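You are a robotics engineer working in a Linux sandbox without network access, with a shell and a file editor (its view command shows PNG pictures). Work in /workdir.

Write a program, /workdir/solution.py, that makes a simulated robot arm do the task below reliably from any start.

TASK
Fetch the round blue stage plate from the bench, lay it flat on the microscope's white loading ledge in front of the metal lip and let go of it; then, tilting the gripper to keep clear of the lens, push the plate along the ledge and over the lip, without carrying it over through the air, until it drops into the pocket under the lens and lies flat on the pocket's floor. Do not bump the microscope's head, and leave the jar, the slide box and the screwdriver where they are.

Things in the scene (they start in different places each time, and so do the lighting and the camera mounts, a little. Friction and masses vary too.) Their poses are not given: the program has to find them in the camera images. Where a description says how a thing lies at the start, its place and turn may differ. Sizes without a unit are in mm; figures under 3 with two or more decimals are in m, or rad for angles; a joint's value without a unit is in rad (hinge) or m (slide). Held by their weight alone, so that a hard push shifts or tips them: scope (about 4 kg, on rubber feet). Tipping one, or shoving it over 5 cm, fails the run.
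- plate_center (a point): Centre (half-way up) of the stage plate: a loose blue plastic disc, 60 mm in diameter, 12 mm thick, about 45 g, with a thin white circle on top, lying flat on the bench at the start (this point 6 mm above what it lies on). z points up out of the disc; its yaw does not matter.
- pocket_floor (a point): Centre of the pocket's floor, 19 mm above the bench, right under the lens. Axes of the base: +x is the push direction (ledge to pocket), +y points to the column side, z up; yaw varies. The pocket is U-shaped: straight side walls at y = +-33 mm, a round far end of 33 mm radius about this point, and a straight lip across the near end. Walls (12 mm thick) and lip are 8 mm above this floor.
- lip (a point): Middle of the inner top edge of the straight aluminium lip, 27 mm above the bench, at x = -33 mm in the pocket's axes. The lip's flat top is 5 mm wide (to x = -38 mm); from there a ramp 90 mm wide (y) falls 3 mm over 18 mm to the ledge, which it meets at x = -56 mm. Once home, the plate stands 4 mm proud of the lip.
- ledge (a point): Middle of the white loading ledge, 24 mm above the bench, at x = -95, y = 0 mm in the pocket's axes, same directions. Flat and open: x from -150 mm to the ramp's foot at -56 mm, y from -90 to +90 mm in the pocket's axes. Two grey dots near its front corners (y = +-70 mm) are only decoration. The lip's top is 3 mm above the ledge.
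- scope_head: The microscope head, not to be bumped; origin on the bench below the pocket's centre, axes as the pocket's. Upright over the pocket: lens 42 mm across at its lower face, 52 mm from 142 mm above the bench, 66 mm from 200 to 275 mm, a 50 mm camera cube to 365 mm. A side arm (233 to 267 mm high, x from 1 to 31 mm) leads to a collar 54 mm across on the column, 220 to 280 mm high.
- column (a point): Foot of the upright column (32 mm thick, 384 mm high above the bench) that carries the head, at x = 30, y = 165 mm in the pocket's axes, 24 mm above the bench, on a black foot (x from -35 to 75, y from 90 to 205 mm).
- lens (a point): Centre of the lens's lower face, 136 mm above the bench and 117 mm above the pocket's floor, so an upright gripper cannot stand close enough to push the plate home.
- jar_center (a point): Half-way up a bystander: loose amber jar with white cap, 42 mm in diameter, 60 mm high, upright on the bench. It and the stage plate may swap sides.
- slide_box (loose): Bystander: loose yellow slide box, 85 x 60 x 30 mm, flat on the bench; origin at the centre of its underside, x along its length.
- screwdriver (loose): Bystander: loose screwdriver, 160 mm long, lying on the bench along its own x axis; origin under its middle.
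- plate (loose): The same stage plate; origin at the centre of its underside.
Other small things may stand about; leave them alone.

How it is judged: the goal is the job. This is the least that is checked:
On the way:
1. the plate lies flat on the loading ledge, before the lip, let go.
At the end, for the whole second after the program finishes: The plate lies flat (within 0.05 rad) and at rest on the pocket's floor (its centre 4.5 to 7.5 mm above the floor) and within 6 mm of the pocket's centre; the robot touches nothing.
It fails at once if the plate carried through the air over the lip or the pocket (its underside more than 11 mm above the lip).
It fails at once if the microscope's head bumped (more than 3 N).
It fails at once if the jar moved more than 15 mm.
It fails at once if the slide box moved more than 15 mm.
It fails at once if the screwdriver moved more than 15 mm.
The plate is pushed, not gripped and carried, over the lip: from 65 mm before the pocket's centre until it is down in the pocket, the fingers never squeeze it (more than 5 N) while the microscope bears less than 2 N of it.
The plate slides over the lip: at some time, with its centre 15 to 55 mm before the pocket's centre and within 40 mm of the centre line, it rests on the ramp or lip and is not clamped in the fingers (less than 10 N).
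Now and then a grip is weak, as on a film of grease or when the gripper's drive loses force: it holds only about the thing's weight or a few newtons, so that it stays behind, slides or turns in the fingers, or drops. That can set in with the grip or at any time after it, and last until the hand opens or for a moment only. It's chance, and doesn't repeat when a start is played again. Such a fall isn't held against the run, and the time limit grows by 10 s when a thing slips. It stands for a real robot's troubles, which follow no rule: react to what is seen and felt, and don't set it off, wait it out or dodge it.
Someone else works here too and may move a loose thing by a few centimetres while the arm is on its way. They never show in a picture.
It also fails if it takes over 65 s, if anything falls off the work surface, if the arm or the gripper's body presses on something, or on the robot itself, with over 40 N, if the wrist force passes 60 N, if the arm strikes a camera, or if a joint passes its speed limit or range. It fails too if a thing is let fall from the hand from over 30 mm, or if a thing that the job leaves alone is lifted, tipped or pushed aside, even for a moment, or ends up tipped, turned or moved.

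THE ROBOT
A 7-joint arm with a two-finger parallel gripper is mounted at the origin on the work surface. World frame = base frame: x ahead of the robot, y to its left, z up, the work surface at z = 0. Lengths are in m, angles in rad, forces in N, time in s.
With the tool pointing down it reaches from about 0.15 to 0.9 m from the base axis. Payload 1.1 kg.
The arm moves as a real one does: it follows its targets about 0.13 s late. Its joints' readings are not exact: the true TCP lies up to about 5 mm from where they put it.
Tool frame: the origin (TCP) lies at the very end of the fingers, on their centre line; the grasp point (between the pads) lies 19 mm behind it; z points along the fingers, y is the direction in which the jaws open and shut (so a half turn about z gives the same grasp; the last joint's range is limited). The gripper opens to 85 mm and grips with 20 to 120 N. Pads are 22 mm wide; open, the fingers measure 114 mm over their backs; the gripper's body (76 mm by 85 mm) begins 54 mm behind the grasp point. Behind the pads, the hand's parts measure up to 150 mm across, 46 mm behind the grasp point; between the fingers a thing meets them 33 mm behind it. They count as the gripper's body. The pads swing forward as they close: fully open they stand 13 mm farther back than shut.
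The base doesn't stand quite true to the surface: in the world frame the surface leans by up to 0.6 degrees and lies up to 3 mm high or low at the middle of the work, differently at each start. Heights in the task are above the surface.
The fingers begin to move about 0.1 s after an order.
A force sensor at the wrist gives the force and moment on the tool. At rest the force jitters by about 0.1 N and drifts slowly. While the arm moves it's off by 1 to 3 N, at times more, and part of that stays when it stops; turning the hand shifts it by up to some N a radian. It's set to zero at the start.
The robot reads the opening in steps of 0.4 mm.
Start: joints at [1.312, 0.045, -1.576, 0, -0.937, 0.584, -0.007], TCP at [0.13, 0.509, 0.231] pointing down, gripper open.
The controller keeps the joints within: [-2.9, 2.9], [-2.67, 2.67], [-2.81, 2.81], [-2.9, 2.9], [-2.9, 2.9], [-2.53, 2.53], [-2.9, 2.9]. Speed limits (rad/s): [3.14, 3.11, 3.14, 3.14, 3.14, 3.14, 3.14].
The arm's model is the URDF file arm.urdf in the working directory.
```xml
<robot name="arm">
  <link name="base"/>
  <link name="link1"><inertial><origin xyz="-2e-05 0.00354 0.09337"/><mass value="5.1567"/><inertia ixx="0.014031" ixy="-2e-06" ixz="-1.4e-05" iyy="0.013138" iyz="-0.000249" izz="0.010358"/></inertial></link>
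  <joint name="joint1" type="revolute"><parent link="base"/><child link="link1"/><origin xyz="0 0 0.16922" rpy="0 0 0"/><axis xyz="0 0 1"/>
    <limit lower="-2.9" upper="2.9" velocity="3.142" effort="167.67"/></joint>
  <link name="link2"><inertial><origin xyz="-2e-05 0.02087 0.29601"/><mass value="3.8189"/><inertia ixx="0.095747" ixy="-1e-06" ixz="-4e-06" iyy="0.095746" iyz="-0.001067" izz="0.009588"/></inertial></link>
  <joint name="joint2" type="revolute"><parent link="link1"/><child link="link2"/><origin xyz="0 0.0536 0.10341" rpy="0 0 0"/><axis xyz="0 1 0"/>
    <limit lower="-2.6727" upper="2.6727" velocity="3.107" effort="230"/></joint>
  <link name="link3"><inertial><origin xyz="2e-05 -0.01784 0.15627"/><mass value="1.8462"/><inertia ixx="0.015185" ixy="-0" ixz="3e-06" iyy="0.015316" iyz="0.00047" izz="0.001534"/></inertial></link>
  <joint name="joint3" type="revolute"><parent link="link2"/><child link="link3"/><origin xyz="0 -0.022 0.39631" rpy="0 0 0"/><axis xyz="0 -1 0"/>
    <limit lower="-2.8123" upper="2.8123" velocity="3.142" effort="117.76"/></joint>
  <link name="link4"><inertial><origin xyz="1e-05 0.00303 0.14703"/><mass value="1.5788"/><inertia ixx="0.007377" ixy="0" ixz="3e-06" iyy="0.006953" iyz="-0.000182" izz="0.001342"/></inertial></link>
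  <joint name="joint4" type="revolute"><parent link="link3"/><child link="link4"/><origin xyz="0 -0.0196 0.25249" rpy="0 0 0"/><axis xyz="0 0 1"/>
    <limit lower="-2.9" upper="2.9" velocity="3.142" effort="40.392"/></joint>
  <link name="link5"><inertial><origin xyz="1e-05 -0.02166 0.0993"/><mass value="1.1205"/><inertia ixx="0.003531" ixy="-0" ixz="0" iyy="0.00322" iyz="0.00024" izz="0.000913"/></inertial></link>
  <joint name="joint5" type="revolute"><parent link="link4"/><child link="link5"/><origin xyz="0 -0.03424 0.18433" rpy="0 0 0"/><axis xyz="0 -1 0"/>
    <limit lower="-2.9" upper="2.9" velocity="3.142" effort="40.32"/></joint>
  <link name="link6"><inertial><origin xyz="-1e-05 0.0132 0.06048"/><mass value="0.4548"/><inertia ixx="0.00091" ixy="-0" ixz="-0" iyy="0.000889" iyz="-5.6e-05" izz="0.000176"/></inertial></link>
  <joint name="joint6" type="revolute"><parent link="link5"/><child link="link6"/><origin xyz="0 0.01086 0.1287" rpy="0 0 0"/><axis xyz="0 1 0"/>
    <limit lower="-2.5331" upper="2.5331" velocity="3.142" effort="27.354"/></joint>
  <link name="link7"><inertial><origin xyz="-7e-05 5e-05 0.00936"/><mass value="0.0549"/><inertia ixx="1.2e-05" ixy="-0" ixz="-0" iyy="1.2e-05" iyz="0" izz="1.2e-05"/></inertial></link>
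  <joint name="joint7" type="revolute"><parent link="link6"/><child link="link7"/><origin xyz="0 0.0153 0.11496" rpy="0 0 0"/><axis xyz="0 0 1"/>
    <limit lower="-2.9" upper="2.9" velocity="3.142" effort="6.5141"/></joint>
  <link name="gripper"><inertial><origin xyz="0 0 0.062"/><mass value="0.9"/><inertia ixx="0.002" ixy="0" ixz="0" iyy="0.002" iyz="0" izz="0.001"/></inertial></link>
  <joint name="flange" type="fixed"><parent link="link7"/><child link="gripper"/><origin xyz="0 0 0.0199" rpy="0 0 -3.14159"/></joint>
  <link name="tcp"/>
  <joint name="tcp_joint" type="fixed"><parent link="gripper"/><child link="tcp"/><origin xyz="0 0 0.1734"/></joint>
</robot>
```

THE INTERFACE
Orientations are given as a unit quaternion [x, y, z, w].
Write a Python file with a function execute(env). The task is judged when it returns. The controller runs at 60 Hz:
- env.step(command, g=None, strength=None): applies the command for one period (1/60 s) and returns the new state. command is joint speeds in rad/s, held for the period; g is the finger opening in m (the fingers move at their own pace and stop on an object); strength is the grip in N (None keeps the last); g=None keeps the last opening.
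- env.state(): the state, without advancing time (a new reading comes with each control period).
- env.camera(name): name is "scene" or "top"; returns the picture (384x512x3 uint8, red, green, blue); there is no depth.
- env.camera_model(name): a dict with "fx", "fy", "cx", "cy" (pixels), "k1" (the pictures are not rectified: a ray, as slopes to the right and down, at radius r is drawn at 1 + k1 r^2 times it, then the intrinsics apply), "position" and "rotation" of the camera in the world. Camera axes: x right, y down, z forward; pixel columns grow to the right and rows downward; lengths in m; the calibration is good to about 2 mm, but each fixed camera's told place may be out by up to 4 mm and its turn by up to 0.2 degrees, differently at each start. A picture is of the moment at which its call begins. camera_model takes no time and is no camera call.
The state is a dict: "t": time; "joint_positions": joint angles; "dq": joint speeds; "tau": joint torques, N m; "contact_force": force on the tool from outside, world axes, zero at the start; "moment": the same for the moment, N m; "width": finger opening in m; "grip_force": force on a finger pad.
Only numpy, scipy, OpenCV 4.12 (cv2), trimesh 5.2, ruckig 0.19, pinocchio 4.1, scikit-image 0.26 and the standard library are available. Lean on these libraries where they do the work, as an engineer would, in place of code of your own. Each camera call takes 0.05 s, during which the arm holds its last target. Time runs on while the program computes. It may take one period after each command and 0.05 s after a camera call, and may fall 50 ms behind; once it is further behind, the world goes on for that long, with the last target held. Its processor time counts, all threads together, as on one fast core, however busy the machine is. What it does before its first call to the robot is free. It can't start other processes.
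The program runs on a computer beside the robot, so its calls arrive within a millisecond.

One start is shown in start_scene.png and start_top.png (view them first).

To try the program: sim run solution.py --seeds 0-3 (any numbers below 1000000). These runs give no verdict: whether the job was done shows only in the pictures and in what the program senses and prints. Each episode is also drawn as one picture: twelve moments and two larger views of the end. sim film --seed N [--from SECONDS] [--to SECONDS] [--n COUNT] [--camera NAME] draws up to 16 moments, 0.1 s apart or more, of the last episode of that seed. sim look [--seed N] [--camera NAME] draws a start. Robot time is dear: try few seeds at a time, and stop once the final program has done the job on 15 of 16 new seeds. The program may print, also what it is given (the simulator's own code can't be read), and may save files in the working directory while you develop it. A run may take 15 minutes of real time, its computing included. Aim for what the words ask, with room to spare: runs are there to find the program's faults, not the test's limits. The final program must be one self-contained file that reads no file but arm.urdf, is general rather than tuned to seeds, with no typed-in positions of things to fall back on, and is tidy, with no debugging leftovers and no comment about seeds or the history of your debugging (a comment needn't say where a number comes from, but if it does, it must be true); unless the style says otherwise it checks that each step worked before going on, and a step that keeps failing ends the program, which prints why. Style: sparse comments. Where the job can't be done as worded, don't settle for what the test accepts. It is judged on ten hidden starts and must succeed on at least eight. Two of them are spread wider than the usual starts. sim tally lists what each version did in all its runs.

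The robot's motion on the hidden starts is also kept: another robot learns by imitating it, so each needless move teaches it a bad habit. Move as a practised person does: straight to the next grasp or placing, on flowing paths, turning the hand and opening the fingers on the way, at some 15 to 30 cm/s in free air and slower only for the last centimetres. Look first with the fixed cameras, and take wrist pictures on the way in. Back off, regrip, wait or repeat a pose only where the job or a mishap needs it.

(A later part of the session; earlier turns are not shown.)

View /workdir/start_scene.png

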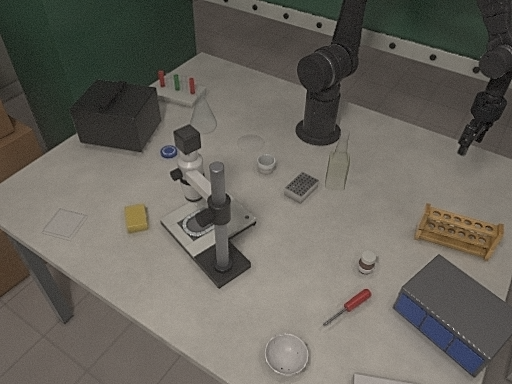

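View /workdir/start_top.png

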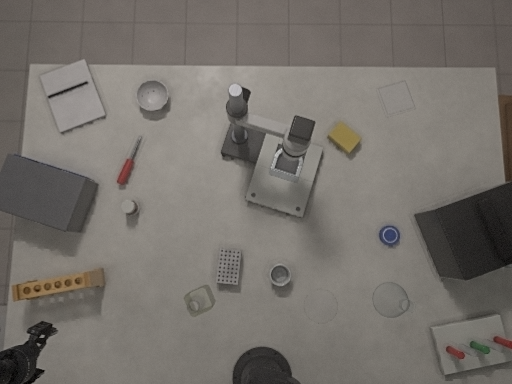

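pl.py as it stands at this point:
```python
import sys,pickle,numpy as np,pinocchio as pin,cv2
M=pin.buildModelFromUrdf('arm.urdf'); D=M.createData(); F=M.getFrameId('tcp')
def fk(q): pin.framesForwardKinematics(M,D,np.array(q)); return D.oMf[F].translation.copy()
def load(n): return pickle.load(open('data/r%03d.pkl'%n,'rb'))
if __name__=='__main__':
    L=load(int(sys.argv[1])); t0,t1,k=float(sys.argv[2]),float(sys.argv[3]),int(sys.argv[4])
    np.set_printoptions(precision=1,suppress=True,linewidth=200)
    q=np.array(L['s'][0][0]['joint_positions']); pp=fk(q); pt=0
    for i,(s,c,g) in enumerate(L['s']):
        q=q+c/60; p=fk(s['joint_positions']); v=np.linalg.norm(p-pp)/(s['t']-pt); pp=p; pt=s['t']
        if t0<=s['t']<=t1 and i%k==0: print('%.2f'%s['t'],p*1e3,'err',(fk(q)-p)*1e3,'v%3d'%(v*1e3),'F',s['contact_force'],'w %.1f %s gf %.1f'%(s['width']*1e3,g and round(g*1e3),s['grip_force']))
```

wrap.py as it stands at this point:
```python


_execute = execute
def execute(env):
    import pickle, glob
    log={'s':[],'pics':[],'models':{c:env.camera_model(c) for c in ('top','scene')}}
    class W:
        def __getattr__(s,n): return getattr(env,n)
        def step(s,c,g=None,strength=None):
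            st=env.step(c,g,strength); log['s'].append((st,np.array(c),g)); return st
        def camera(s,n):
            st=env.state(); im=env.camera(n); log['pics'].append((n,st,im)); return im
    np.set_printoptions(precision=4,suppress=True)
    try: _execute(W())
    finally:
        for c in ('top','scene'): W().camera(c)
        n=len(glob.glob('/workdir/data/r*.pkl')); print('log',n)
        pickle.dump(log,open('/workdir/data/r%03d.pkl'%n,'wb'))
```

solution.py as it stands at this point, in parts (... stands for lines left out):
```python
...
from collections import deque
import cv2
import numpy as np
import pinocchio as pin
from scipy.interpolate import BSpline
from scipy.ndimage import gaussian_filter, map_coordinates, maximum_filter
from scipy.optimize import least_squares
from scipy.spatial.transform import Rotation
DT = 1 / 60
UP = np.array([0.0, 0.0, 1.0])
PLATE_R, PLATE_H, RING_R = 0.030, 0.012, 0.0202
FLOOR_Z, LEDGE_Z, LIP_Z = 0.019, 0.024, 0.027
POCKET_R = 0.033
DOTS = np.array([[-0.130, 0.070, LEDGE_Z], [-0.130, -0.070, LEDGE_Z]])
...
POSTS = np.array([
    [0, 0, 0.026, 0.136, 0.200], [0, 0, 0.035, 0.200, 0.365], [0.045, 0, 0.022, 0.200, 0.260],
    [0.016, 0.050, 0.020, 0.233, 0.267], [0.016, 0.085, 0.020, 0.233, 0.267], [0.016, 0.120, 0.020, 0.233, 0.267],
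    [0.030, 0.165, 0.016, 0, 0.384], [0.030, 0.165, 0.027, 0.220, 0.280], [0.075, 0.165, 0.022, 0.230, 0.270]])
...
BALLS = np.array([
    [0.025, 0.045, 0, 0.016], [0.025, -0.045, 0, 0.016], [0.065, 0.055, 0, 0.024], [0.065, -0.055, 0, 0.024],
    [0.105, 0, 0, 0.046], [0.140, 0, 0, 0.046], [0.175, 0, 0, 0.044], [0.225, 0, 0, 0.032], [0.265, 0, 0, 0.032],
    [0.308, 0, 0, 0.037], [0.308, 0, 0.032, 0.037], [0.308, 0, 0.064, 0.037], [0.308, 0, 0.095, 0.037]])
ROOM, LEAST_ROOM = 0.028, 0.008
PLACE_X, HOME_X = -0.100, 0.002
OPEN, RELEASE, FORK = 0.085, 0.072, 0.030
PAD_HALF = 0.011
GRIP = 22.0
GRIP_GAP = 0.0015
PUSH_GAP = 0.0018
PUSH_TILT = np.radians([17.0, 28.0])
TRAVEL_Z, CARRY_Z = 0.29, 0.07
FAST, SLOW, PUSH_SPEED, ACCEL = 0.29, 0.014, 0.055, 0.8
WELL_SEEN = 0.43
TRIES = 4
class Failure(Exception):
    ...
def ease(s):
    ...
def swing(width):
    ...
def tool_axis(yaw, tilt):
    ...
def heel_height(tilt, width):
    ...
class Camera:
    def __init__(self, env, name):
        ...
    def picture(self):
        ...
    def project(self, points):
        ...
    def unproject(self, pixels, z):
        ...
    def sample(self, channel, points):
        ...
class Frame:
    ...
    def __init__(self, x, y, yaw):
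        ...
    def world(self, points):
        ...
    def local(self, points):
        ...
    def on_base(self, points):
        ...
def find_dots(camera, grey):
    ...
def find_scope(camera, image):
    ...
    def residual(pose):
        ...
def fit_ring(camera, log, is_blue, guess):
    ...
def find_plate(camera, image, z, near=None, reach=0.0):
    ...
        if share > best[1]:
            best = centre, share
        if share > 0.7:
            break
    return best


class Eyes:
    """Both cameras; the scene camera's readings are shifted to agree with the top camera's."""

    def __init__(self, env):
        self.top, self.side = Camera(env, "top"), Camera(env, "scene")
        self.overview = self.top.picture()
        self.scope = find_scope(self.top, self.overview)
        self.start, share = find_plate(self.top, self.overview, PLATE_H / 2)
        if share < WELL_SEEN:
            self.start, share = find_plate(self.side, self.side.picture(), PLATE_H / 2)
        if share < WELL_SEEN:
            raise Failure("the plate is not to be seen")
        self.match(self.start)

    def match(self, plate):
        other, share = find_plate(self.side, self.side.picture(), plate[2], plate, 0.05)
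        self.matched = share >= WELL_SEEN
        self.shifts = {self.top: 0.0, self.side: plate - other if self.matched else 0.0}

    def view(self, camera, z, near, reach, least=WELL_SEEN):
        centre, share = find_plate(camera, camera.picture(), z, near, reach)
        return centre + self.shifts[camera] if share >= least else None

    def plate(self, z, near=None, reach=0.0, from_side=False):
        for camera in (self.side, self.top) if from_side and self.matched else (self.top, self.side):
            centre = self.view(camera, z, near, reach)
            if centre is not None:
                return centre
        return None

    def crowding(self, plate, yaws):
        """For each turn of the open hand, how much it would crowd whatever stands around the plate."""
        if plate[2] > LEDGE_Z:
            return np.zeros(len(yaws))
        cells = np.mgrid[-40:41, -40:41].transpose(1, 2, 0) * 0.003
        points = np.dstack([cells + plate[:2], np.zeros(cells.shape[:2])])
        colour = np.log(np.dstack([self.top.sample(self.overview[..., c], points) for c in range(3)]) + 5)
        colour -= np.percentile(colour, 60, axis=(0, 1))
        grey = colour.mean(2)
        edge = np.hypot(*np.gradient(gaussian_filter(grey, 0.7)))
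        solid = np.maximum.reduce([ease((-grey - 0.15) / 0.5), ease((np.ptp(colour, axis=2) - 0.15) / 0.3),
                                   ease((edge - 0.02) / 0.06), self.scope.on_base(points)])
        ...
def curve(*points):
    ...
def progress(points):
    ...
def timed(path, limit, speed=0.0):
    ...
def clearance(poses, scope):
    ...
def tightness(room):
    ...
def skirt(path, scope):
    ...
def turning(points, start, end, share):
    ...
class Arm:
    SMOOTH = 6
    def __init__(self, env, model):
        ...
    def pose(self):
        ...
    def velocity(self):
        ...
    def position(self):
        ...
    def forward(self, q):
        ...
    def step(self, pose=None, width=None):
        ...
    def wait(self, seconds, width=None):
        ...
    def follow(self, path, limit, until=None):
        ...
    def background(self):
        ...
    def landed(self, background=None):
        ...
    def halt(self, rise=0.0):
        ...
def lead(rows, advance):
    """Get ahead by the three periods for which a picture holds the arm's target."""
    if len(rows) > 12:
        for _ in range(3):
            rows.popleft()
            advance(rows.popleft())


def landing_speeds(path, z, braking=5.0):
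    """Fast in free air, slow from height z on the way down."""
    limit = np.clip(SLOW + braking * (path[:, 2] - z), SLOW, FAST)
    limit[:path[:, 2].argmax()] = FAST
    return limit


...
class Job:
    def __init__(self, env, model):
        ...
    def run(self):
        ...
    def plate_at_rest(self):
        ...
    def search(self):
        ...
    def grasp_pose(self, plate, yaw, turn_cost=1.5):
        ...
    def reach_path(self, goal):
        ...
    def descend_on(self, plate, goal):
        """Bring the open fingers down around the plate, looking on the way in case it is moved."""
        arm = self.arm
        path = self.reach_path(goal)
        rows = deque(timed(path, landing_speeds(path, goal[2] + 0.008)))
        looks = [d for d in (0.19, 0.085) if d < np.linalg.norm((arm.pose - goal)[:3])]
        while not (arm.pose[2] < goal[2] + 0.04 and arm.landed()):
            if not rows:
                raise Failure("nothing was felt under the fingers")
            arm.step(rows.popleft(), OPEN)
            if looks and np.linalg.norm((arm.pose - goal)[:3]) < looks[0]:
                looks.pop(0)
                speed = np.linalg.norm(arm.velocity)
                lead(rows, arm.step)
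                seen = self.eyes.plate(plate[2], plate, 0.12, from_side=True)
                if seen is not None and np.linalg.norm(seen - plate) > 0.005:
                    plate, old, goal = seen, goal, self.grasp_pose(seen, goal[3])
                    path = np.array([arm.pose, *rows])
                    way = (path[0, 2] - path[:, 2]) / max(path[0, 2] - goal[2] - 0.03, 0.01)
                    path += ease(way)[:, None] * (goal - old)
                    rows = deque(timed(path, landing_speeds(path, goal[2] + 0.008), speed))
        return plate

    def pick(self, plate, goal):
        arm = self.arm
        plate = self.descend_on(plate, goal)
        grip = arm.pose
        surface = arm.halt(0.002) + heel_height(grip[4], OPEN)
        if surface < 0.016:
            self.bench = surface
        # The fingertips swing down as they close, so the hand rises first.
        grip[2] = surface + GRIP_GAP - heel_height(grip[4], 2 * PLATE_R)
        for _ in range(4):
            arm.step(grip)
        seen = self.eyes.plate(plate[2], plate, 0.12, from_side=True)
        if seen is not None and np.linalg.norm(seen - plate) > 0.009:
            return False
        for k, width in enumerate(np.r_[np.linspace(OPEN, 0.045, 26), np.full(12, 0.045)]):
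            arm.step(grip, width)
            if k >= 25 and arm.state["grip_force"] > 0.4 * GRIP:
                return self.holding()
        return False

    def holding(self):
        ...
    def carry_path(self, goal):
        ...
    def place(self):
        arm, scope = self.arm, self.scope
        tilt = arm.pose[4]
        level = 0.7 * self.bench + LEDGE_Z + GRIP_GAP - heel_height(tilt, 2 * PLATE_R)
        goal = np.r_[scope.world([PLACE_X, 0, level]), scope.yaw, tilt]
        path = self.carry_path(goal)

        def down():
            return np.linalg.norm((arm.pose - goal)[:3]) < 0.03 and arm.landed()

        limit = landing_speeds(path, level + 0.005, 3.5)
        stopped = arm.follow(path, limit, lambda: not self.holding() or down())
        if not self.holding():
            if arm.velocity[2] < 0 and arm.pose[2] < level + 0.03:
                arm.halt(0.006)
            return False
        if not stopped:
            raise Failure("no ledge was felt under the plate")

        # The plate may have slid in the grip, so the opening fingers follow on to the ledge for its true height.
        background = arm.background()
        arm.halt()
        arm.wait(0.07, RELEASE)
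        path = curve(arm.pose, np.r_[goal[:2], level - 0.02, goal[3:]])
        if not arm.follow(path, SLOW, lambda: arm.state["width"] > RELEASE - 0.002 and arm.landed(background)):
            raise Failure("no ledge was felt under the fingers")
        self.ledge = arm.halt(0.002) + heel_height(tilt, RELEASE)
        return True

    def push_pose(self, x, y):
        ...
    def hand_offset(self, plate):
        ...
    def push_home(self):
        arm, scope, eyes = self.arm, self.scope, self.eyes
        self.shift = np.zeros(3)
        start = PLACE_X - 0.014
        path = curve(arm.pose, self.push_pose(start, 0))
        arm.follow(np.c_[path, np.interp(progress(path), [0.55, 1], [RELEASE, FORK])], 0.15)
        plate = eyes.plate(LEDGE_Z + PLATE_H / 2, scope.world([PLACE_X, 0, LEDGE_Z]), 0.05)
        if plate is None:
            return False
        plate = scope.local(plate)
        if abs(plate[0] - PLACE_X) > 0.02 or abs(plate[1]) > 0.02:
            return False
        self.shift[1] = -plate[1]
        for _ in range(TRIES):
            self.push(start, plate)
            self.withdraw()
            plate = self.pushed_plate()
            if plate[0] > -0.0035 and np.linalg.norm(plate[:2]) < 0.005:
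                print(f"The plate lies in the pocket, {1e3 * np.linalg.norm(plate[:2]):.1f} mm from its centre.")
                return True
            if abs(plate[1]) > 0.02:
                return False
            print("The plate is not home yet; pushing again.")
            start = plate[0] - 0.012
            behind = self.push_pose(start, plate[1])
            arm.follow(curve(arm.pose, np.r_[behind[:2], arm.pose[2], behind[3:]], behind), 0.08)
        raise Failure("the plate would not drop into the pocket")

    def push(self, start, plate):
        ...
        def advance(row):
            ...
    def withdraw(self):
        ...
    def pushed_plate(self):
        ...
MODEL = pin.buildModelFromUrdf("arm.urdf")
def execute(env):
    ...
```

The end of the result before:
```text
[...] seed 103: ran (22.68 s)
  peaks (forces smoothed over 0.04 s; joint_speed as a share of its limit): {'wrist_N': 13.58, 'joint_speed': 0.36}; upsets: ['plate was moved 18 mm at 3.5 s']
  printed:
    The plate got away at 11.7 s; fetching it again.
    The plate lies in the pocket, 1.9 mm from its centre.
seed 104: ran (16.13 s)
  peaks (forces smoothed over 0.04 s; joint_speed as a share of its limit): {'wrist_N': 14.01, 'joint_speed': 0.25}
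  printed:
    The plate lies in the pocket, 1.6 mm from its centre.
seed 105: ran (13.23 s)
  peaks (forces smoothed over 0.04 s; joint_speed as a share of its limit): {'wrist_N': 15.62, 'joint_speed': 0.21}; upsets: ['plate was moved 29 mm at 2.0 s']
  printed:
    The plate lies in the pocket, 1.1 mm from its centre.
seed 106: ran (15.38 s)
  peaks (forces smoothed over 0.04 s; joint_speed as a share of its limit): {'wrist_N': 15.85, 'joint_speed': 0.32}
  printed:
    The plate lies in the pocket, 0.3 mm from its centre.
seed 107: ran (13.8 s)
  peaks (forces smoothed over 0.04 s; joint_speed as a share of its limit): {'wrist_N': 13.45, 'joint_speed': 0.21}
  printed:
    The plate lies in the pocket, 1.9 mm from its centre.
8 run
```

```bash
cd /workdir; sim film --seed 103 --from 9 --to 18 --n 16 --camera top; cat solution.py wrap.py > dev.py; sim run dev.py --seeds 103
```

```text
picture: /workdir/pics/part_1_103.png
seed 103: stopped at 19.27 s: the force at the wrist passed 60 N (19.27 s)
  peaks (forces smoothed over 0.04 s; joint_speed as a share of its limit): {'wrist_N': 60.09, 'joint_speed': 0.36}; upsets: ['plate was moved 18 mm at 3.5 s']
  printed:
    The plate got away at 11.6 s; fetching it again.
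    The plate got away at 14.6 s; fetching it again.
    The plate got away at 17.3 s; fetching it again.
seed 103 drawn, picture: /workdir/pics/film_48_103.png
1 run
```

View /workdir/pics/part_1_103.png

View /workdir/pics/film_48_103.png

```bash
cd /workdir; ls data | tail -3
```

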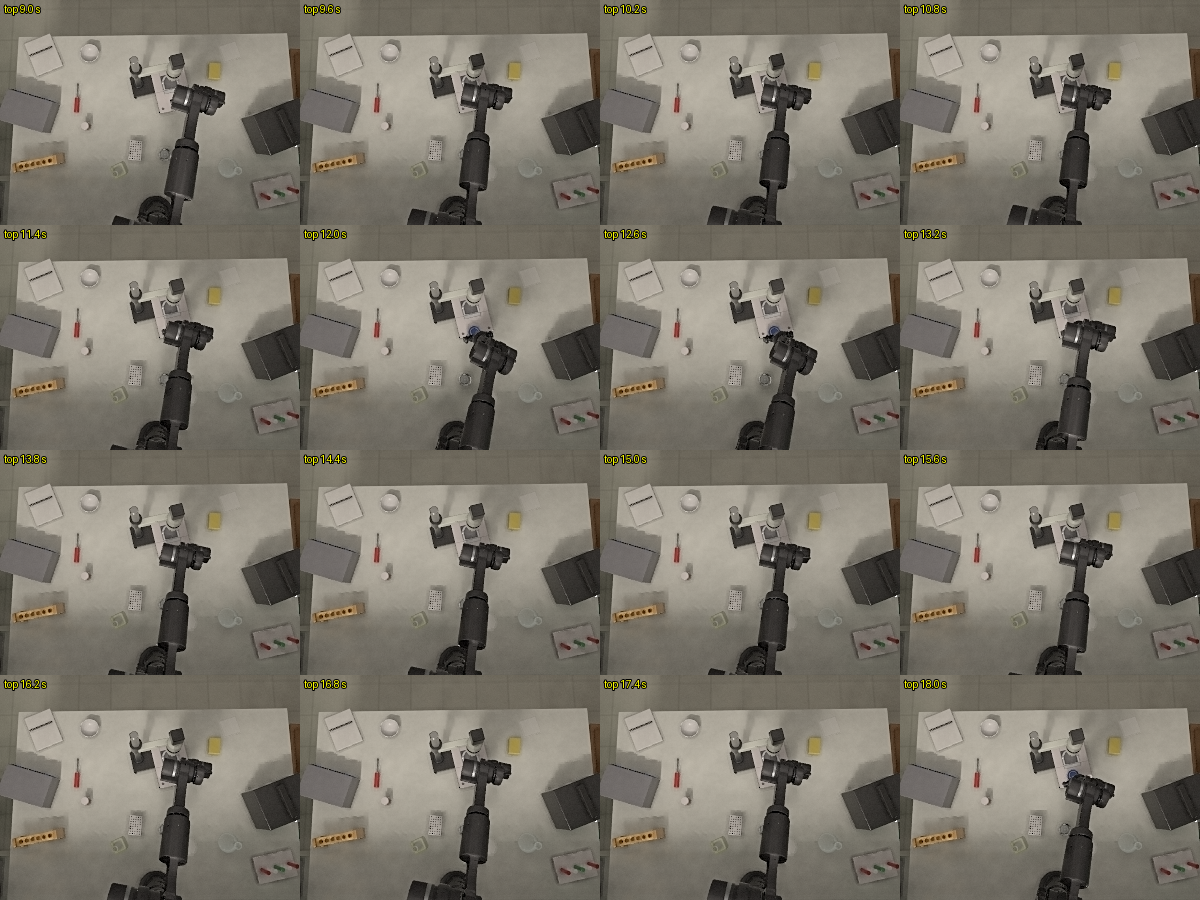

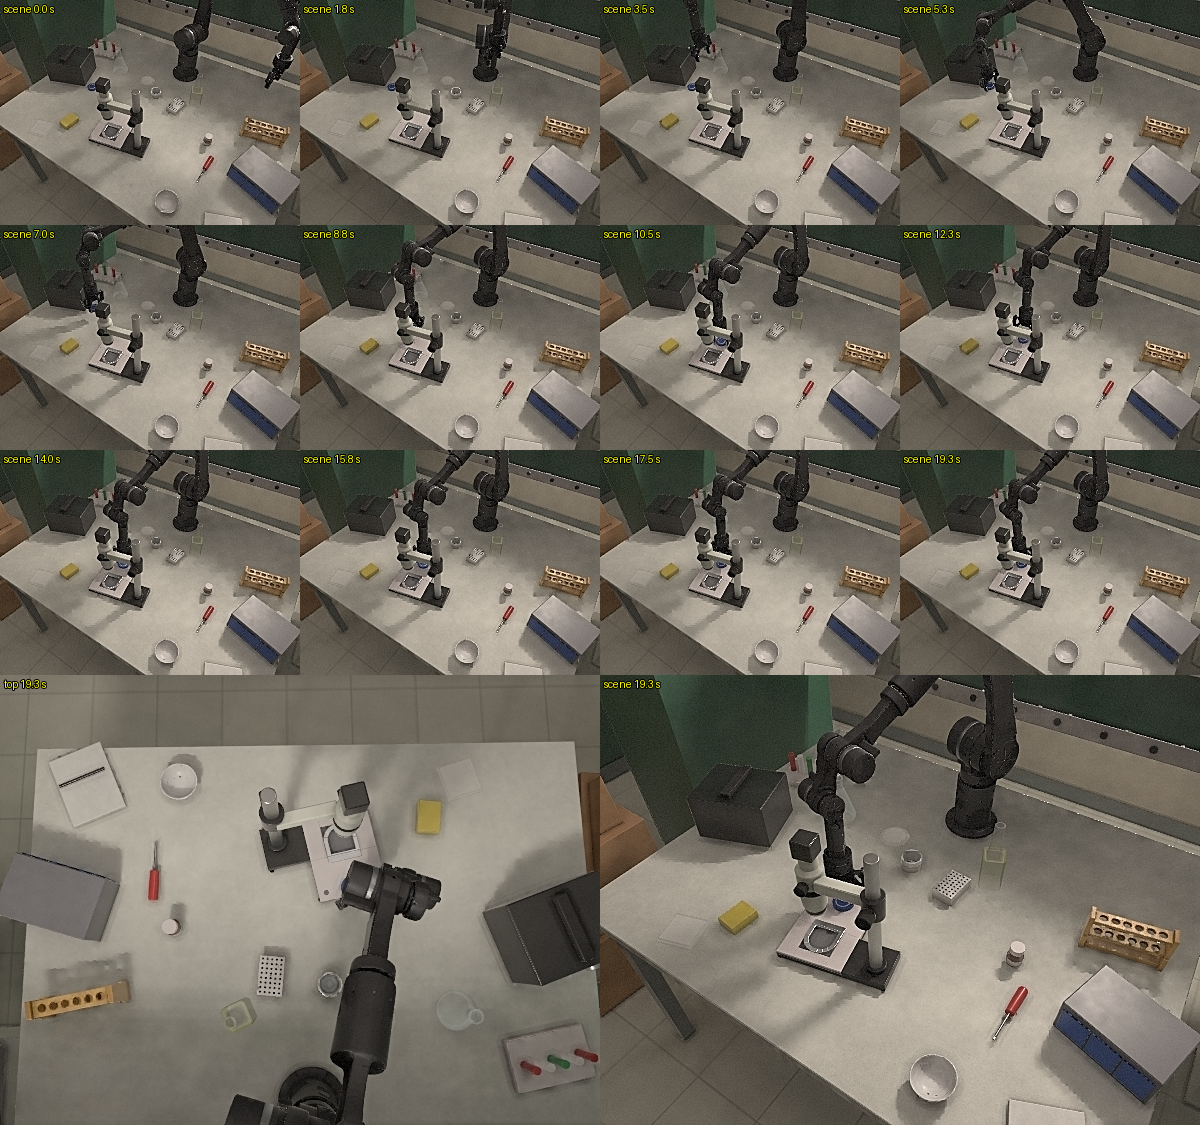

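```text
r026.pkl
r027.pkl
r028.pkl
```

```bash
cd /workdir; sed "s/st=env.step(c,g,strength);/st=env.step(c,g,strength); assert st['t']<18.9;/" dev.py > dv2.py; sim run dv2.py --seeds 103 | tail -12; cat > t10.py <<'E'
import sys
from pl import *; import solution as S
L=load(int(sys.argv[1])); np.set_printoptions(precision=1,suppress=True,linewidth=200)
class E:
    def camera_model(s,n): return L['models'][n]
C={n:S.Camera(E(),n) for n in('top','scene')}
sc=S.find_scope(C['top'],L['pics'][0][2].astype('f')); r=[]; print(sc.origin,sc.yaw)
for n,st,im in L['pics']:
    h=sc.local(fk(st['joint_positions'])); z=.03 if abs(h[1])<.1 else .006
    p,sh=S.find_plate(C[n],im.astype('f'),z); print(n,'%.2f'%st['t'],None if p is None else sc.local(p)*1e3,round(sh,2),h*1e3,st['width'])
    if sh>.43: last=p
    u,v=C[n].project(last).astype(int); r.append(cv2.putText(cv2.resize(im[v-20:v+20,u-20:u+20,::-1],None,fx=5,fy=5,interpolation=cv2.INTER_CUBIC),'%.2f'%st['t'],(2,14),0,.5,(0,255,255)))
r+=[r[0]*0]*(-len(r)%8); cv2.imwrite('m.png',np.vstack([np.hstack(r[i:i+8]) for i in range(0,len(r),8)]))
E
python t10.py 29
```

View /workdir/m.png

```text
        self.state = self.env.step(speeds, width, GRIP)
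                     ~~~~~~~~~~~~~^^^^^^^^^^^^^^^^^^^^^
      File "/workdir/dv2.py", line 701, in step
        st=env.step(c,g,strength); assert st['t']<18.9; log['s'].append((st,np.array(c),g)); return st
                                          ^^^^^^^^^^^^
    AssertionError
    The plate got away at 11.6 s; fetching it again.
    The plate got away at 14.6 s; fetching it again.
    The plate got away at 17.3 s; fetching it again.
    log 29
seed 103 drawn, picture: /workdir/pics/film_49_103.png
1 run
[ 0.7 -0.1  0. ] 0.21715540554635743
top 0.00 [-289.1 -273.5    6. ] 1.0 [-400.4  689.5  230.6] 0.08533
scene 0.05 [-288.8 -285.1    6. ] 0.69 [-400.4  689.5  230.6] 0.08533
scene 3.72 [-293.2 -302.1    6. ] 0.86 [-295.3 -226.8  201.6] 0.084959
scene 4.10 [-293.2 -302.1    6. ] 0.83 [-289.3 -277.7  108.4] 0.084959
scene 5.63 [-293.7 -301.8    6. ] 0.53 [-293.  -290.5  -12.9] 0.084959
top 11.63 [-125.8   12.6   30. ] 0.56 [-143.5    2.4   24.8] 0.054537
top 12.13 [-133.6   11.9   30. ] 0.64 [-149.4   -0.    28.8] 0.084959
top 12.18 [-133.8   11.9   30. ] 0.64 [-149.5   -0.1   28.9] 0.084959
top 12.28 [-133.7   11.5   30. ] 0.64 [-149.7   -0.2   29. ] 0.084959
top 12.33 [-133.8   11.9   30. ] 0.64 [-149.8   -0.2   29.1] 0.084959
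scene 12.38 [-134.3    0.2   30. ] 0.42 [-149.8   -0.3   29.2] 0.084959
top 14.62 None 0.0 [-132.4   11.5   11.5] 0.084959
scene 14.67 [-134.5    1.    30. ] 0.44 [-132.4   11.5   11.8] 0.084959
top 15.17 None 0.0 [-132.8   11.9   20.9] 0.084959
scene 15.22 [-134.6    0.6   30. ] 0.42 [-132.7   11.8   21.1] 0.084959
top 15.32 None 0.0 [-132.6   11.8   21.3] 0.084959
scene 15.37 [-134.6    0.6   30. ] 0.42 [-132.6   11.7   21.4] 0.084959
top 15.47 None 0.0 [-132.5   11.7   21.6] 0.084959
scene 15.52 [-134.3    0.2   30. ] 0.44 [-132.5   11.7   21.6] 0.084959
top 15.62 None 0.0 [-132.5   11.6   21.7] 0.084959
scene 15.67 [-134.6    0.6   30. ] 0.44 [-132.5   11.6   21.7] 0.084959
scene 15.72 [-134.6    0.6   30. ] 0.42 [-132.5   11.6   21.7] 0.084959
scene 16.78 [-138.3    4.3   30. ] 0.42 [-150.9   -9.1   17.6] 0.084959
top 16.83 None 0.0 [-151.1   -8.9   19.1] 0.084959
top 17.78 None 0.0 [-150.7  -11.3   33. ] 0.084959
scene 17.83 [-132.5   -9.7   30. ] 0.5 [-150.7  -11.3   33. ] 0.084959
top 17.93 None 0.0 [-150.7  -11.3   33. ] 0.084959
scene 17.98 [-132.5   -9.7   30. ] 0.5 [-150.7  -11.3   33. ] 0.084959
scene 18.03 [-132.9   -9.6   30. ] 0.5 [-150.7  -11.3   33. ] 0.084959
top 18.90 None 0.0 [-151.1  -20.6   29.4] 0.084959
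scene 18.95 [-132.9   -9.5   30. ] 0.5 [-151.1  -21.2   28.4] 0.084959
```

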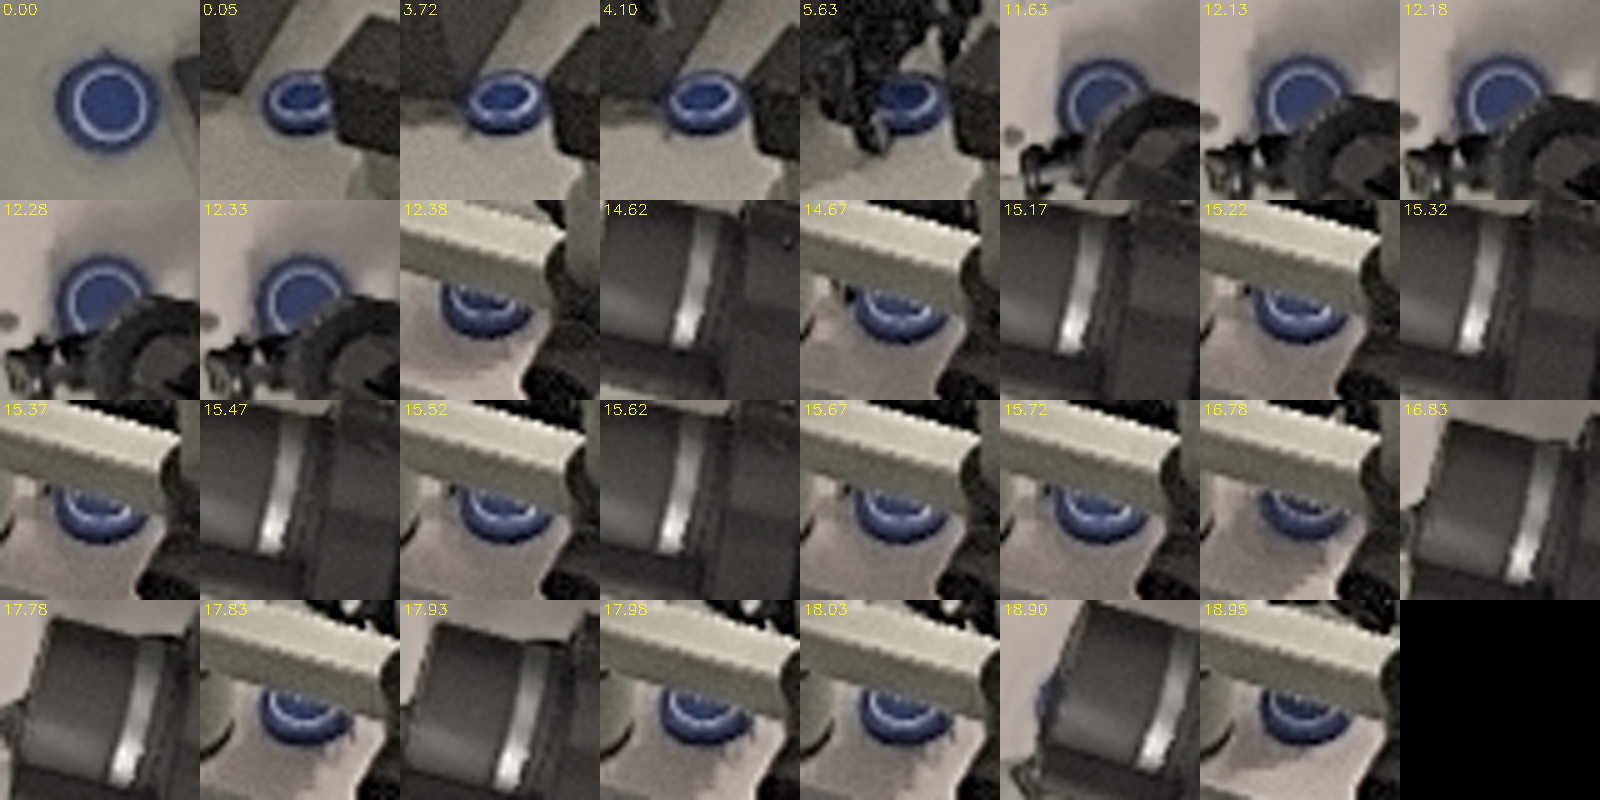

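```bash
cd /workdir; python pl.py 29 10.9 11.7 3; python pl.py 29 5.5 6.2 3; cat > t11.py <<'E'
import glob
from pl import *; import solution as S
np.set_printoptions(precision=1,suppress=True,linewidth=200); seen=set()
for k in range(1,len(glob.glob('data/r*'))):
    L=load(k)
    class E:
        def camera_model(s,n): return L['models'][n]
    C={n:S.Camera(E(),n) for n in('top','scene')}; key=round(C['top'].position[0],5)
    if key in seen: continue
    im0=L['pics'][0][2].astype('f'); sc=S.find_scope(C['top'],im0)
    a,_=S.find_plate(C['top'],im0,.006); b,sh=S.find_plate(C['scene'],L['pics'][1][2].astype('f'),.006,a,.05)
    e=None
    for n,st,im in L['pics']:
        h=sc.local(fk(st['joint_positions']))
        if n=='top' and st['width']<.032 and -.095<h[0]<-.065 and h[2]<.04:
            p=sc.local(S.find_plate(C[n],im.astype('f'),.031)[0]); e=(h-p+[.0357,0,0])@sc.axes
    if e is None: continue
    seen.add(key); u=(C['scene'].position-a)[:2]; u/=np.linalg.norm(u); R=np.array([u,[-u[1],u[0]]])
    print(k,'need',e[:2]*1e3,'side-top',(b-a)[:2]*1e3,' in view axes need',R@e[:2]*1e3,'side-top',R@(b-a)[:2]*1e3)
E
python t11.py
```

```text
10.92 [ 572.7 -101.1   16.7] err [-0.6  0.7 -2.5] v 14 F [-0.9 -0.9  3. ] w 72.0 None gf 1.8
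10.97 [ 572.8 -101.1   16.4] err [-0.8  0.7  2.1] v  2 F [-3.7 -0.4 14. ] w 72.0 72 gf 6.9
11.02 [ 572.7 -101.1   16.4] err [-1.3  0.6  2.3] v  2 F [-3.6 -0.1 13.9] w 72.0 72 gf 7.0
11.07 [ 572.7 -101.1   16.5] err [-3.   0.2  2.5] v  5 F [-2.8 -0.6  8.1] w 72.0 72 gf 4.1
11.12 [ 572.5 -100.8   16.7] err [-5.8 -0.7  2.9] v  8 F [ 0.6 -2.7  2.2] w 72.0 72 gf 1.1
11.17 [ 571.9 -100.5   16.8] err [-9.4 -2.   3.6] v 21 F [ 1.9 -0.5  0.9] w 72.0 72 gf 0.6
11.22 [ 569.4 -100.1   17.1] err [-11.6  -3.4   4.4] v 66 F [0.9 0.4 0.8] w 72.0 72 gf 0.2
11.27 [ 565.  -100.3   17.4] err [-12.   -4.3   5.1] v 96 F [ 0.5 -1.2 -0. ] w 72.0 72 gf 0.0
11.32 [ 559.9 -101.    18. ] err [-11.8  -4.7   5.4] v105 F [ 0.9  0.3 -0.4] w 72.0 70 gf 0.0
11.37 [ 554.8 -102.    19. ] err [-11.5  -4.8   5.4] v106 F [-0.9  1.3 -0. ] w 72.0 61 gf 0.0
11.42 [ 549.8 -103.1   20.2] err [-11.3  -4.7   5.2] v107 F [ 0.   0.7 -0.4] w 70.9 52 gf 0.0
11.47 [ 545.  -104.2   21.4] err [-11.3  -4.7   5. ] v101 F [ 0.  -0.5 -0.6] w 64.6 43 gf 0.0
11.52 [ 540.2 -105.3   22.5] err [-10.9  -4.5   4.7] v100 F [ 0.7 -0.4 -0.3] w 57.5 36 gf 0.2
11.57 [ 535.6 -106.4   23.7] err [-9.6 -4.2  4.2] v100 F [-1.1  0.1 -0.2] w 54.5 32 gf 22.4
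11.62 [ 530.7 -107.2   24.6] err [-6.8 -3.8  3.8] v 97 F [-1.7  1.1 -0.4] w 54.5 30 gf 22.4
5.52 [ 446.2 -425.6  -12.1] err [-0.5  0.6 -2.4] v 13 F [0.5 0.  0.1] w 85.0 85 gf 0.0
5.57 [ 446.2 -425.6  -12.8] err [-0.5  0.6 -2.5] v  9 F [-0.   0.6  4.9] w 85.0 85 gf 2.7
5.62 [ 446.2 -425.6  -13. ] err [-0.5  0.6  5.9] v  2 F [-1.4  1.7 11.6] w 85.0 None gf 5.8
5.72 [ 446.3 -425.8  -12.1] err [-0.6  0.8  8.7] v 21 F [-0.1  0.8  0.7] w 85.0 83 gf 0.0
5.77 [ 446.  -425.4  -10.9] err [-0.3  0.4  7.5] v 35 F [-0.4  0.6 -0. ] w 85.0 79 gf 0.0
5.82 [ 445.2 -424.5   -9.3] err [ 0.5 -0.5  5.9] v 39 F [-0.3 -0.1 -0.4] w 83.8 74 gf 0.0
5.87 [ 444.9 -424.1   -7.9] err [ 0.8 -0.9  4.5] v 25 F [0.2 1.1 0.3] w 79.4 69 gf 0.0
5.92 [ 444.8 -424.1   -6.9] err [ 0.9 -1.   3.5] v 18 F [-0.3  0.4 -0.1] w 74.6 64 gf 0.0
5.97 [ 445.  -424.2   -6.1] err [ 0.8 -0.8  2.7] v 18 F [0.1 0.3 0.3] w 69.7 59 gf 0.0
6.02 [ 445.2 -424.5   -5.3] err [ 0.5 -0.6  1.9] v 19 F [ 0.2  0.1 -0.4] w 64.9 55 gf 0.0
6.07 [ 445.5 -424.7   -4.7] err [ 0.2 -0.3  1.3] v 15 F [ 0.  -0.1  0.1] w 60.1 50 gf 0.0
6.12 [ 445.7 -425.    -4. ] err [-0.  -0.   0.6] v 11 F [-0.1  0.  -0.8] w 57.9 45 gf 23.6
6.17 [ 445.9 -425.2   -3.7] err [-0.2  0.2  0.7] v  4 F [-0.   0.  -0.4] w 57.9 None gf 23.5
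1 need [3.1 1.6] side-top [2.5 1.6]  in view axes need [3.4 0.7] side-top [2.8 0.8]
6 need [-0.7 -2.5] side-top [-17.6  -3.9]  in view axes need [-0.8 -2.5] side-top [-17.7  -3.4]
7 need [ 6.9 -8.3] side-top [ 5.7 -5.4]  in view axes need [ 4.7 -9.7] side-top [ 4.2 -6.6]
8 need [ 4.9 -0.8] side-top [ 5.4 -2.2]  in view axes need [ 2.5 -4.3] side-top [ 1.8 -5.6]
9 need [-1.5 -1.5] side-top [-6.2  2.7]  in view axes need [-1.8 -1.1] side-top [-5.4  4.1]
10 need [3.  0.3] side-top [2.6 0.8]  in view axes need [ 2.4 -1.9] side-top [ 2.4 -1.3]
11 need [4.6 0.7] side-top [-5.6  1.8]  in view axes need [4.7 0.3] side-top [-5.4  2.3]
12 need [3.3 0.2] side-top [-1.1  2.7]  in view axes need [ 3.3 -0.5] side-top [-0.4  2.9]
13 need [-1.6 -2.8] side-top [-5.1  3.9]  in view axes need [-3.2 -0.7] side-top [-0.6  6.3]
14 need [4.8 0.5] side-top [2.2 0.6]  in view axes need [ 3.4 -3.4] side-top [ 1.8 -1.4]
15 need [ 2.5 -1.8] side-top [ 3.5 -1.1]  in view axes need [ 2.3 -2.1] side-top [ 3.3 -1.4]
16 need [ 1.4 -1.7] side-top [-4.9 -2.2]  in view axes need [ 1.1 -1.9] side-top [-5.1 -1.5]
17 need [ 8.3 -0.7] side-top [ 3.5 -1.7]  in view axes need [ 5.  -6.6] side-top [ 1.1 -3.8]
18 need [ 4.8 -4.5] side-top [3.8 2.8]  in view axes need [ 0.3 -6.6] side-top [ 4.7 -0.8]
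```

```bash
cd /workdir; python - <<'E'
s=open('solution.py').read()
def rep(a,b,new):
    global s
    i=s.index(a); j=s.index(b,i); s=s[:i]+new+s[j:]
def sub(a,b):
    global s
    assert a in s,a
    s=s.replace(a,b)
rep("class Eyes","    def plate(self",'''class Eyes:
    """Both cameras, their told places shifted until they agree on where the plate lies."""

    def __init__(self, env):
        self.top, self.side = Camera(env, "top"), Camera(env, "scene")
        self.overview = self.top.picture()
        self.start, share = find_plate(self.top, self.overview, PLATE_H / 2)
        if share < WELL_SEEN:
            self.start = self.view(self.side, PLATE_H / 2)
        if self.start is None:
            raise Failure("the plate is not to be seen")
        self.matched = False
        gap = self.match(self.start)

        # The scene camera counts for less along its line of sight, where the bench's height affects it.
        sight = (self.side.position - self.start) * [1, 1, 0]
        along = sight * (gap @ sight) / (sight @ sight)
        correction = 0.2 * along + 0.55 * (gap - along)
        for point in (self.top.position, self.side.position, self.start):
            point += correction
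        self.scope = find_scope(self.top, self.overview)

    def match(self, plate):
        """Shift the scene camera so that it sees the plate here; gives how far off it was."""
        other = self.view(self.side, plate[2], plate, 0.05)
        if other is None:
            return np.zeros(3)
        self.side.position += plate - other
        self.matched = True
        return other - plate

    def view(self, camera, z, near=None, reach=0.0, least=WELL_SEEN):
        centre, share = find_plate(camera, camera.picture(), z, near, reach)
        return centre if share >= least else None

''')
rep("def landing_speeds","    limit[:path",'''def landing_speeds(path, z, braking=0.06):
    """Fast in free air, braking on the way down to be slow from height z."""
    limit = np.interp(path[:, 2] - z, [0, 0.012, braking], [SLOW, 0.038, FAST])
''')
sub("level + 0.005, 3.5)","level + 0.004, 0.08)")
s=s.replace("goal[2] + 0.008","goal[2] + 0.006")
sub("np.linalg.norm(seen - plate) > 0.009:","np.linalg.norm(seen - plate) > (0.009 if self.eyes.matched else 0.016):")
sub("start = PLACE_X - 0.014","start = PLACE_X - 0.017")
sub("np.interp(progress(path), [0.55, 1], [RELEASE, FORK])], 0.15)","np.where(progress(path) < 0.78, RELEASE, FORK)], 0.15)\n        arm.wait(0.05)")
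open('solution.py','w').write(s)
E
cat solution.py wrap.py > dev.py; sim run dev.py --seeds 103,0,1 | grep -v drawn; for k in 30 31 32; do python t10.py $k | tail -8 | head -6; done
```

```text
seed 103: ran (16.73 s)
  peaks (forces smoothed over 0.04 s; joint_speed as a share of its limit): {'wrist_N': 11.41, 'joint_speed': 0.36}; upsets: ['plate was moved 18 mm at 3.5 s']
  printed:
    The plate lies in the pocket, 1.9 mm from its centre.
    log 32
seed 0: ran (14.67 s)
  peaks (forces smoothed over 0.04 s; joint_speed as a share of its limit): {'wrist_N': 15.43, 'joint_speed': 0.22}
  printed:
    The plate lies in the pocket, 1.4 mm from its centre.
    log 31
seed 1: ran (13.8 s)
  peaks (forces smoothed over 0.04 s; joint_speed as a share of its limit): {'wrist_N': 14.15, 'joint_speed': 0.21}
  printed:
    The plate lies in the pocket, 1.2 mm from its centre.
    log 30
3 run
scene 2.33 [-88.5 290.8   6. ] 1.0 [-89.6 294.1 102.7] 0.084959
scene 3.80 [-88.5 290.8   6. ] 1.0 [-90.3 294.1 -10.3] 0.084959
top 9.13 [-98.9   5.9  30. ] 1.0 [-150.2   -2.4   27.4] 0.048972
top 10.18 [-75.6   1.2  30. ] 1.0 [-108.1   -8.7   31.7] 0.030051
top 10.73 [-43.5  -1.7  30. ] 1.0 [-75.1 -11.4  32.8] 0.030051
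top 12.35 [-2.4  0.4 30. ] 0.69 [-58.4 -10.2  60.5] 0.030051
scene 1.77 [-399.3  488.7    6. ] 1.0 [-385.2  496.7  104. ] 0.084959
scene 2.87 [-398.8  489.6    6. ] 0.81 [-385.6  495.7   -4.9] 0.084959
top 10.02 [-101.2    0.4   30. ] 1.0 [-154.    -3.8   29.9] 0.048972
top 11.05 [-75.9  -0.6  30. ] 0.97 [-112.1   -3.1   34.2] 0.030051
top 11.60 [-42.5   0.   30. ] 1.0 [-78.6  -2.5  35.2] 0.030051
top 13.22 [-2.6  0.3 30. ] 0.67 [-62.8  -3.4  63.1] 0.030051
scene 4.12 [-293.2 -302.1    6. ] 0.86 [-287.2 -282.6  108.5] 0.084959
scene 5.78 [-293.2 -301.7    6. ] 0.78 [-290.9 -295.4  -12.9] 0.084959
top 12.07 [-107.4    4.8   30. ] 1.0 [-148.2   -2.5   25.7] 0.048972
top 13.12 [-71.3   0.6  30. ] 1.0 [-106.6   -9.4   30.1] 0.030051
top 13.65 [-43.5  -0.5  30. ] 1.0 [-78.2 -10.6  31.2] 0.030051
top 15.28 [-3.1  0.8 30. ] 0.69 [-62.  -11.8  58.9] 0.030051
```

```bash
cd /workdir; cat solution.py wrap.py > fe.py; sed "s/COND/p[2]>.04 and abs(p[1]-.05)<.01/" fault.py >> fe.py; sim run fe.py --seeds 7 | grep -v drawn; sim run solution.py --seeds 200-207 | grep -v "printed"
```

```text
seed 7: ran (19.43 s)
  peaks (forces smoothed over 0.04 s; joint_speed as a share of its limit): {'wrist_N': 19.88, 'joint_speed': 0.44}
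  printed:
    fault 6.2833 [0.4403 0.0583 0.0721]
    The plate got away at 6.6 s; fetching it again.
    The plate lies in the pocket, 1.6 mm from its centre.
    log 33
1 run
seed 200: ran (17.2 s)
  peaks (forces smoothed over 0.04 s; joint_speed as a share of its limit): {'wrist_N': 16.5, 'joint_speed': 0.31}
    The plate lies in the pocket, 1.7 mm from its centre.
seed 201: ran (15.55 s)
  peaks (forces smoothed over 0.04 s; joint_speed as a share of its limit): {'wrist_N': 15.57, 'joint_speed': 0.35}
    The plate lies in the pocket, 1.2 mm from its centre.
seed 202: ran (14.05 s)
  peaks (forces smoothed over 0.04 s; joint_speed as a share of its limit): {'wrist_N': 14.52, 'joint_speed': 0.22}
    The plate lies in the pocket, 1.8 mm from its centre.
seed 203: ran (15.52 s)
  peaks (forces smoothed over 0.04 s; joint_speed as a share of its limit): {'wrist_N': 16.29, 'joint_speed': 0.3}; upsets: ['plate was moved 23 mm at 3.7 s']
    The plate lies in the pocket, 1.8 mm from its centre.
seed 204: ran (16.35 s)
  peaks (forces smoothed over 0.04 s; joint_speed as a share of its limit): {'wrist_N': 15.36, 'joint_speed': 0.3}
    The plate lies in the pocket, 1.6 mm from its centre.
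seed 205: ran (15.47 s)
  peaks (forces smoothed over 0.04 s; joint_speed as a share of its limit): {'wrist_N': 14.13, 'joint_speed': 0.26}; upsets: ['plate was moved 21 mm at 3.8 s']
    The plate lies in the pocket, 1.5 mm from its centre.
seed 206: ran (14.97 s)
  peaks (forces smoothed over 0.04 s; joint_speed as a share of its limit): {'wrist_N': 13.82, 'joint_speed': 0.22}; upsets: ['plate was moved 22 mm at 2.0 s']
    The plate lies in the pocket, 1.3 mm from its centre.
seed 207: ran (14.73 s)
  peaks (forces smoothed over 0.04 s; joint_speed as a share of its limit): {'wrist_N': 15.68, 'joint_speed': 0.21}; upsets: ['plate was moved 16 mm at 0.9 s']
    The plate lies in the pocket, 1.5 mm from its centre.
seed 200 drawn, picture: /workdir/pics/film_61_200.png
seed 201 drawn, picture: /workdir/pics/film_61_201.png
seed 202 drawn, picture: /workdir/pics/film_61_202.png
seed 203 drawn, picture: /workdir/pics/film_61_203.png
seed 204 drawn, picture: /workdir/pics/film_61_204.png
seed 205 drawn, picture: /workdir/pics/film_61_205.png
seed 206 drawn, picture: /workdir/pics/film_61_206.png
seed 207 drawn, picture: /workdir/pics/film_61_207.png
8 run
```

```bash
cd /workdir; sim run solution.py --seeds 208-215 | grep -v "printed\|drawn"; sim tally | tail -3; python - <<'E'
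import cv2,glob,numpy as np
o=[]
for s in range(200,216):
    im=cv2.imread(sorted(glob.glob('pics/film_*_%d.png'%s))[-1]); b=im[675:]
    o.append(np.vstack([cv2.resize(b[90:250,230:430],None,fx=1.25,fy=1.25),cv2.resize(b[170:330,730:930],None,fx=1.25,fy=1.25)]))
cv2.imwrite('m.png',np.vstack([np.hstack(o[:8]),np.hstack(o[8:])]))
E
```

View /workdir/m.png

```text
seed 208: ran (13.15 s)
  peaks (forces smoothed over 0.04 s; joint_speed as a share of its limit): {'wrist_N': 14.87, 'joint_speed': 0.21}
    The plate lies in the pocket, 1.8 mm from its centre.
seed 209: ran (13.7 s)
  peaks (forces smoothed over 0.04 s; joint_speed as a share of its limit): {'wrist_N': 15.18, 'joint_speed': 0.31}
    The plate lies in the pocket, 2.4 mm from its centre.
seed 210: ran (15.43 s)
  peaks (forces smoothed over 0.04 s; joint_speed as a share of its limit): {'wrist_N': 13.78, 'joint_speed': 0.34}; upsets: ['plate was moved 23 mm at 2.3 s']
    The plate lies in the pocket, 2.6 mm from its centre.
seed 211: ran (15.37 s)
  peaks (forces smoothed over 0.04 s; joint_speed as a share of its limit): {'wrist_N': 14.94, 'joint_speed': 0.41}; upsets: ['plate was moved 22 mm at 3.2 s']
    The plate lies in the pocket, 2.5 mm from its centre.
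seed 212: ran (13.72 s)
  peaks (forces smoothed over 0.04 s; joint_speed as a share of its limit): {'wrist_N': 20.01, 'joint_speed': 0.27}
    The plate lies in the pocket, 1.9 mm from its centre.
seed 213: ran (14.58 s)
  peaks (forces smoothed over 0.04 s; joint_speed as a share of its limit): {'wrist_N': 17.77, 'joint_speed': 0.29}
    The plate lies in the pocket, 1.5 mm from its centre.
seed 214: ran (14.88 s)
  peaks (forces smoothed over 0.04 s; joint_speed as a share of its limit): {'wrist_N': 12.16, 'joint_speed': 0.2}; upsets: ['plate was moved 24 mm at 1.5 s']
    The plate lies in the pocket, 1.3 mm from its centre.
seed 215: ran (15.4 s)
  peaks (forces smoothed over 0.04 s; joint_speed as a share of its limit): {'wrist_N': 13.5, 'joint_speed': 0.37}; upsets: ['plate was moved 25 mm at 3.3 s']
    The plate lies in the pocket, 1.1 mm from its centre.
8 run
version 19, dev.py: 3 runs, on seeds 0-1,103; peak wrist force 15 N, highest fall 1 mm, largest shift of a thing to be left alone 0 mm
version 20, fe.py: 1 runs, on seeds 7; peak wrist force 20 N, highest fall 28 mm, largest shift of a thing to be left alone 0 mm
version 21, solution.py as it stands: 16 runs, on seeds 200-215; peak wrist force 20 N, highest fall 1 mm, largest shift of a thing to be left alone 0 mm
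```

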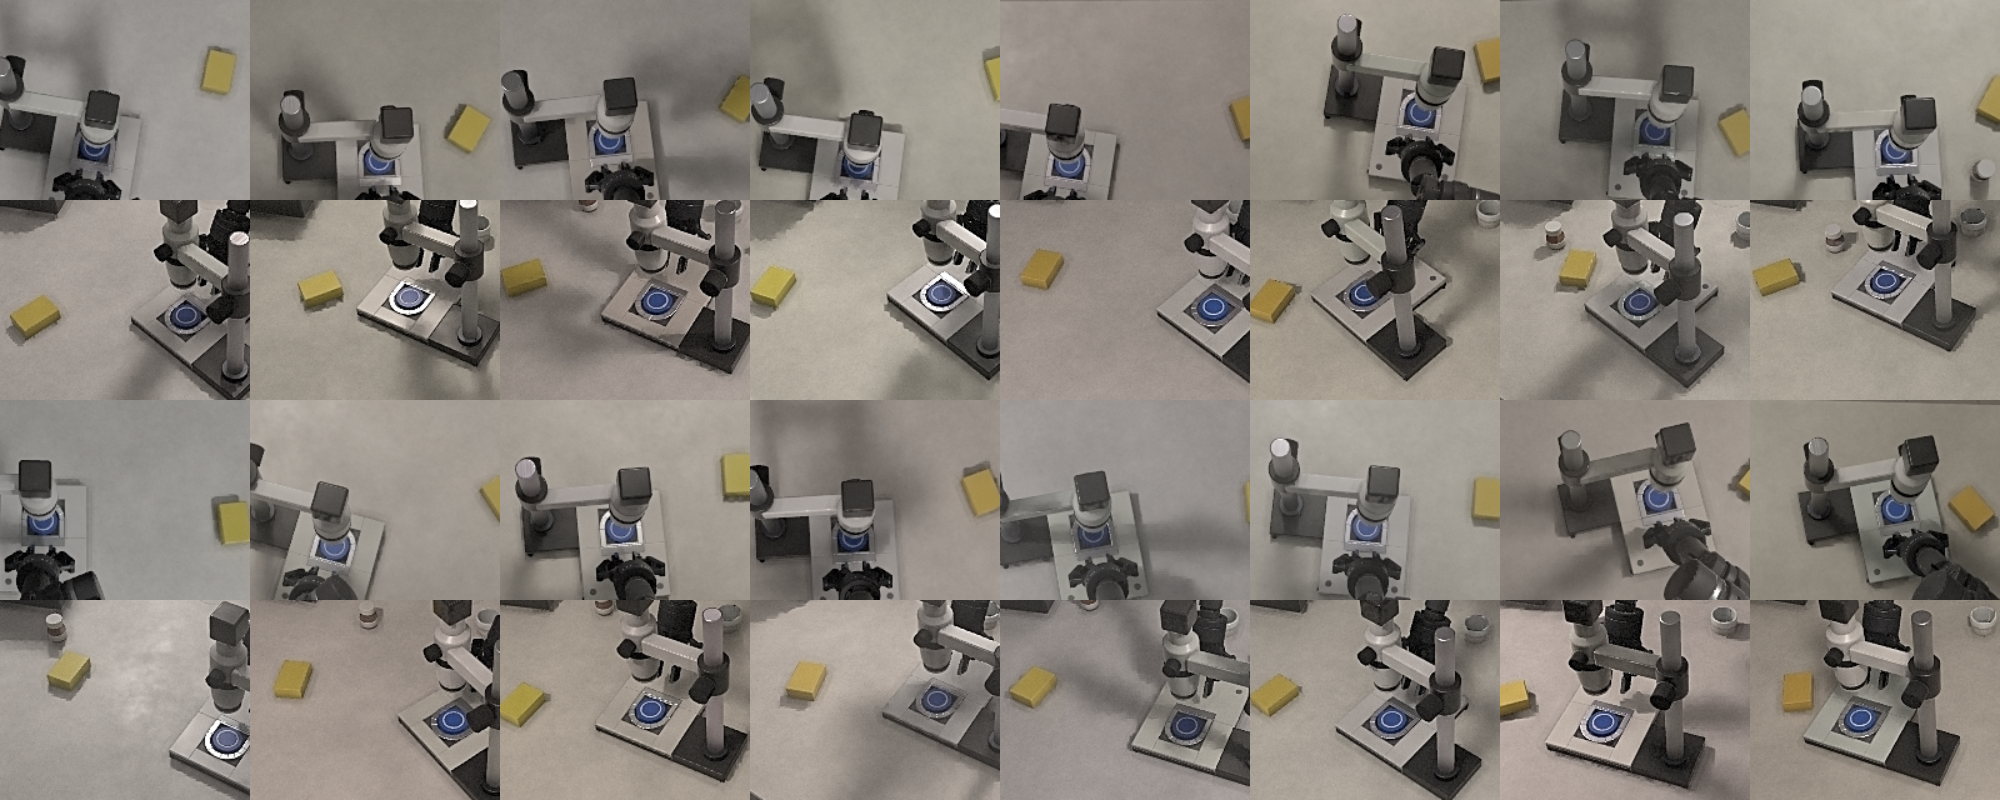

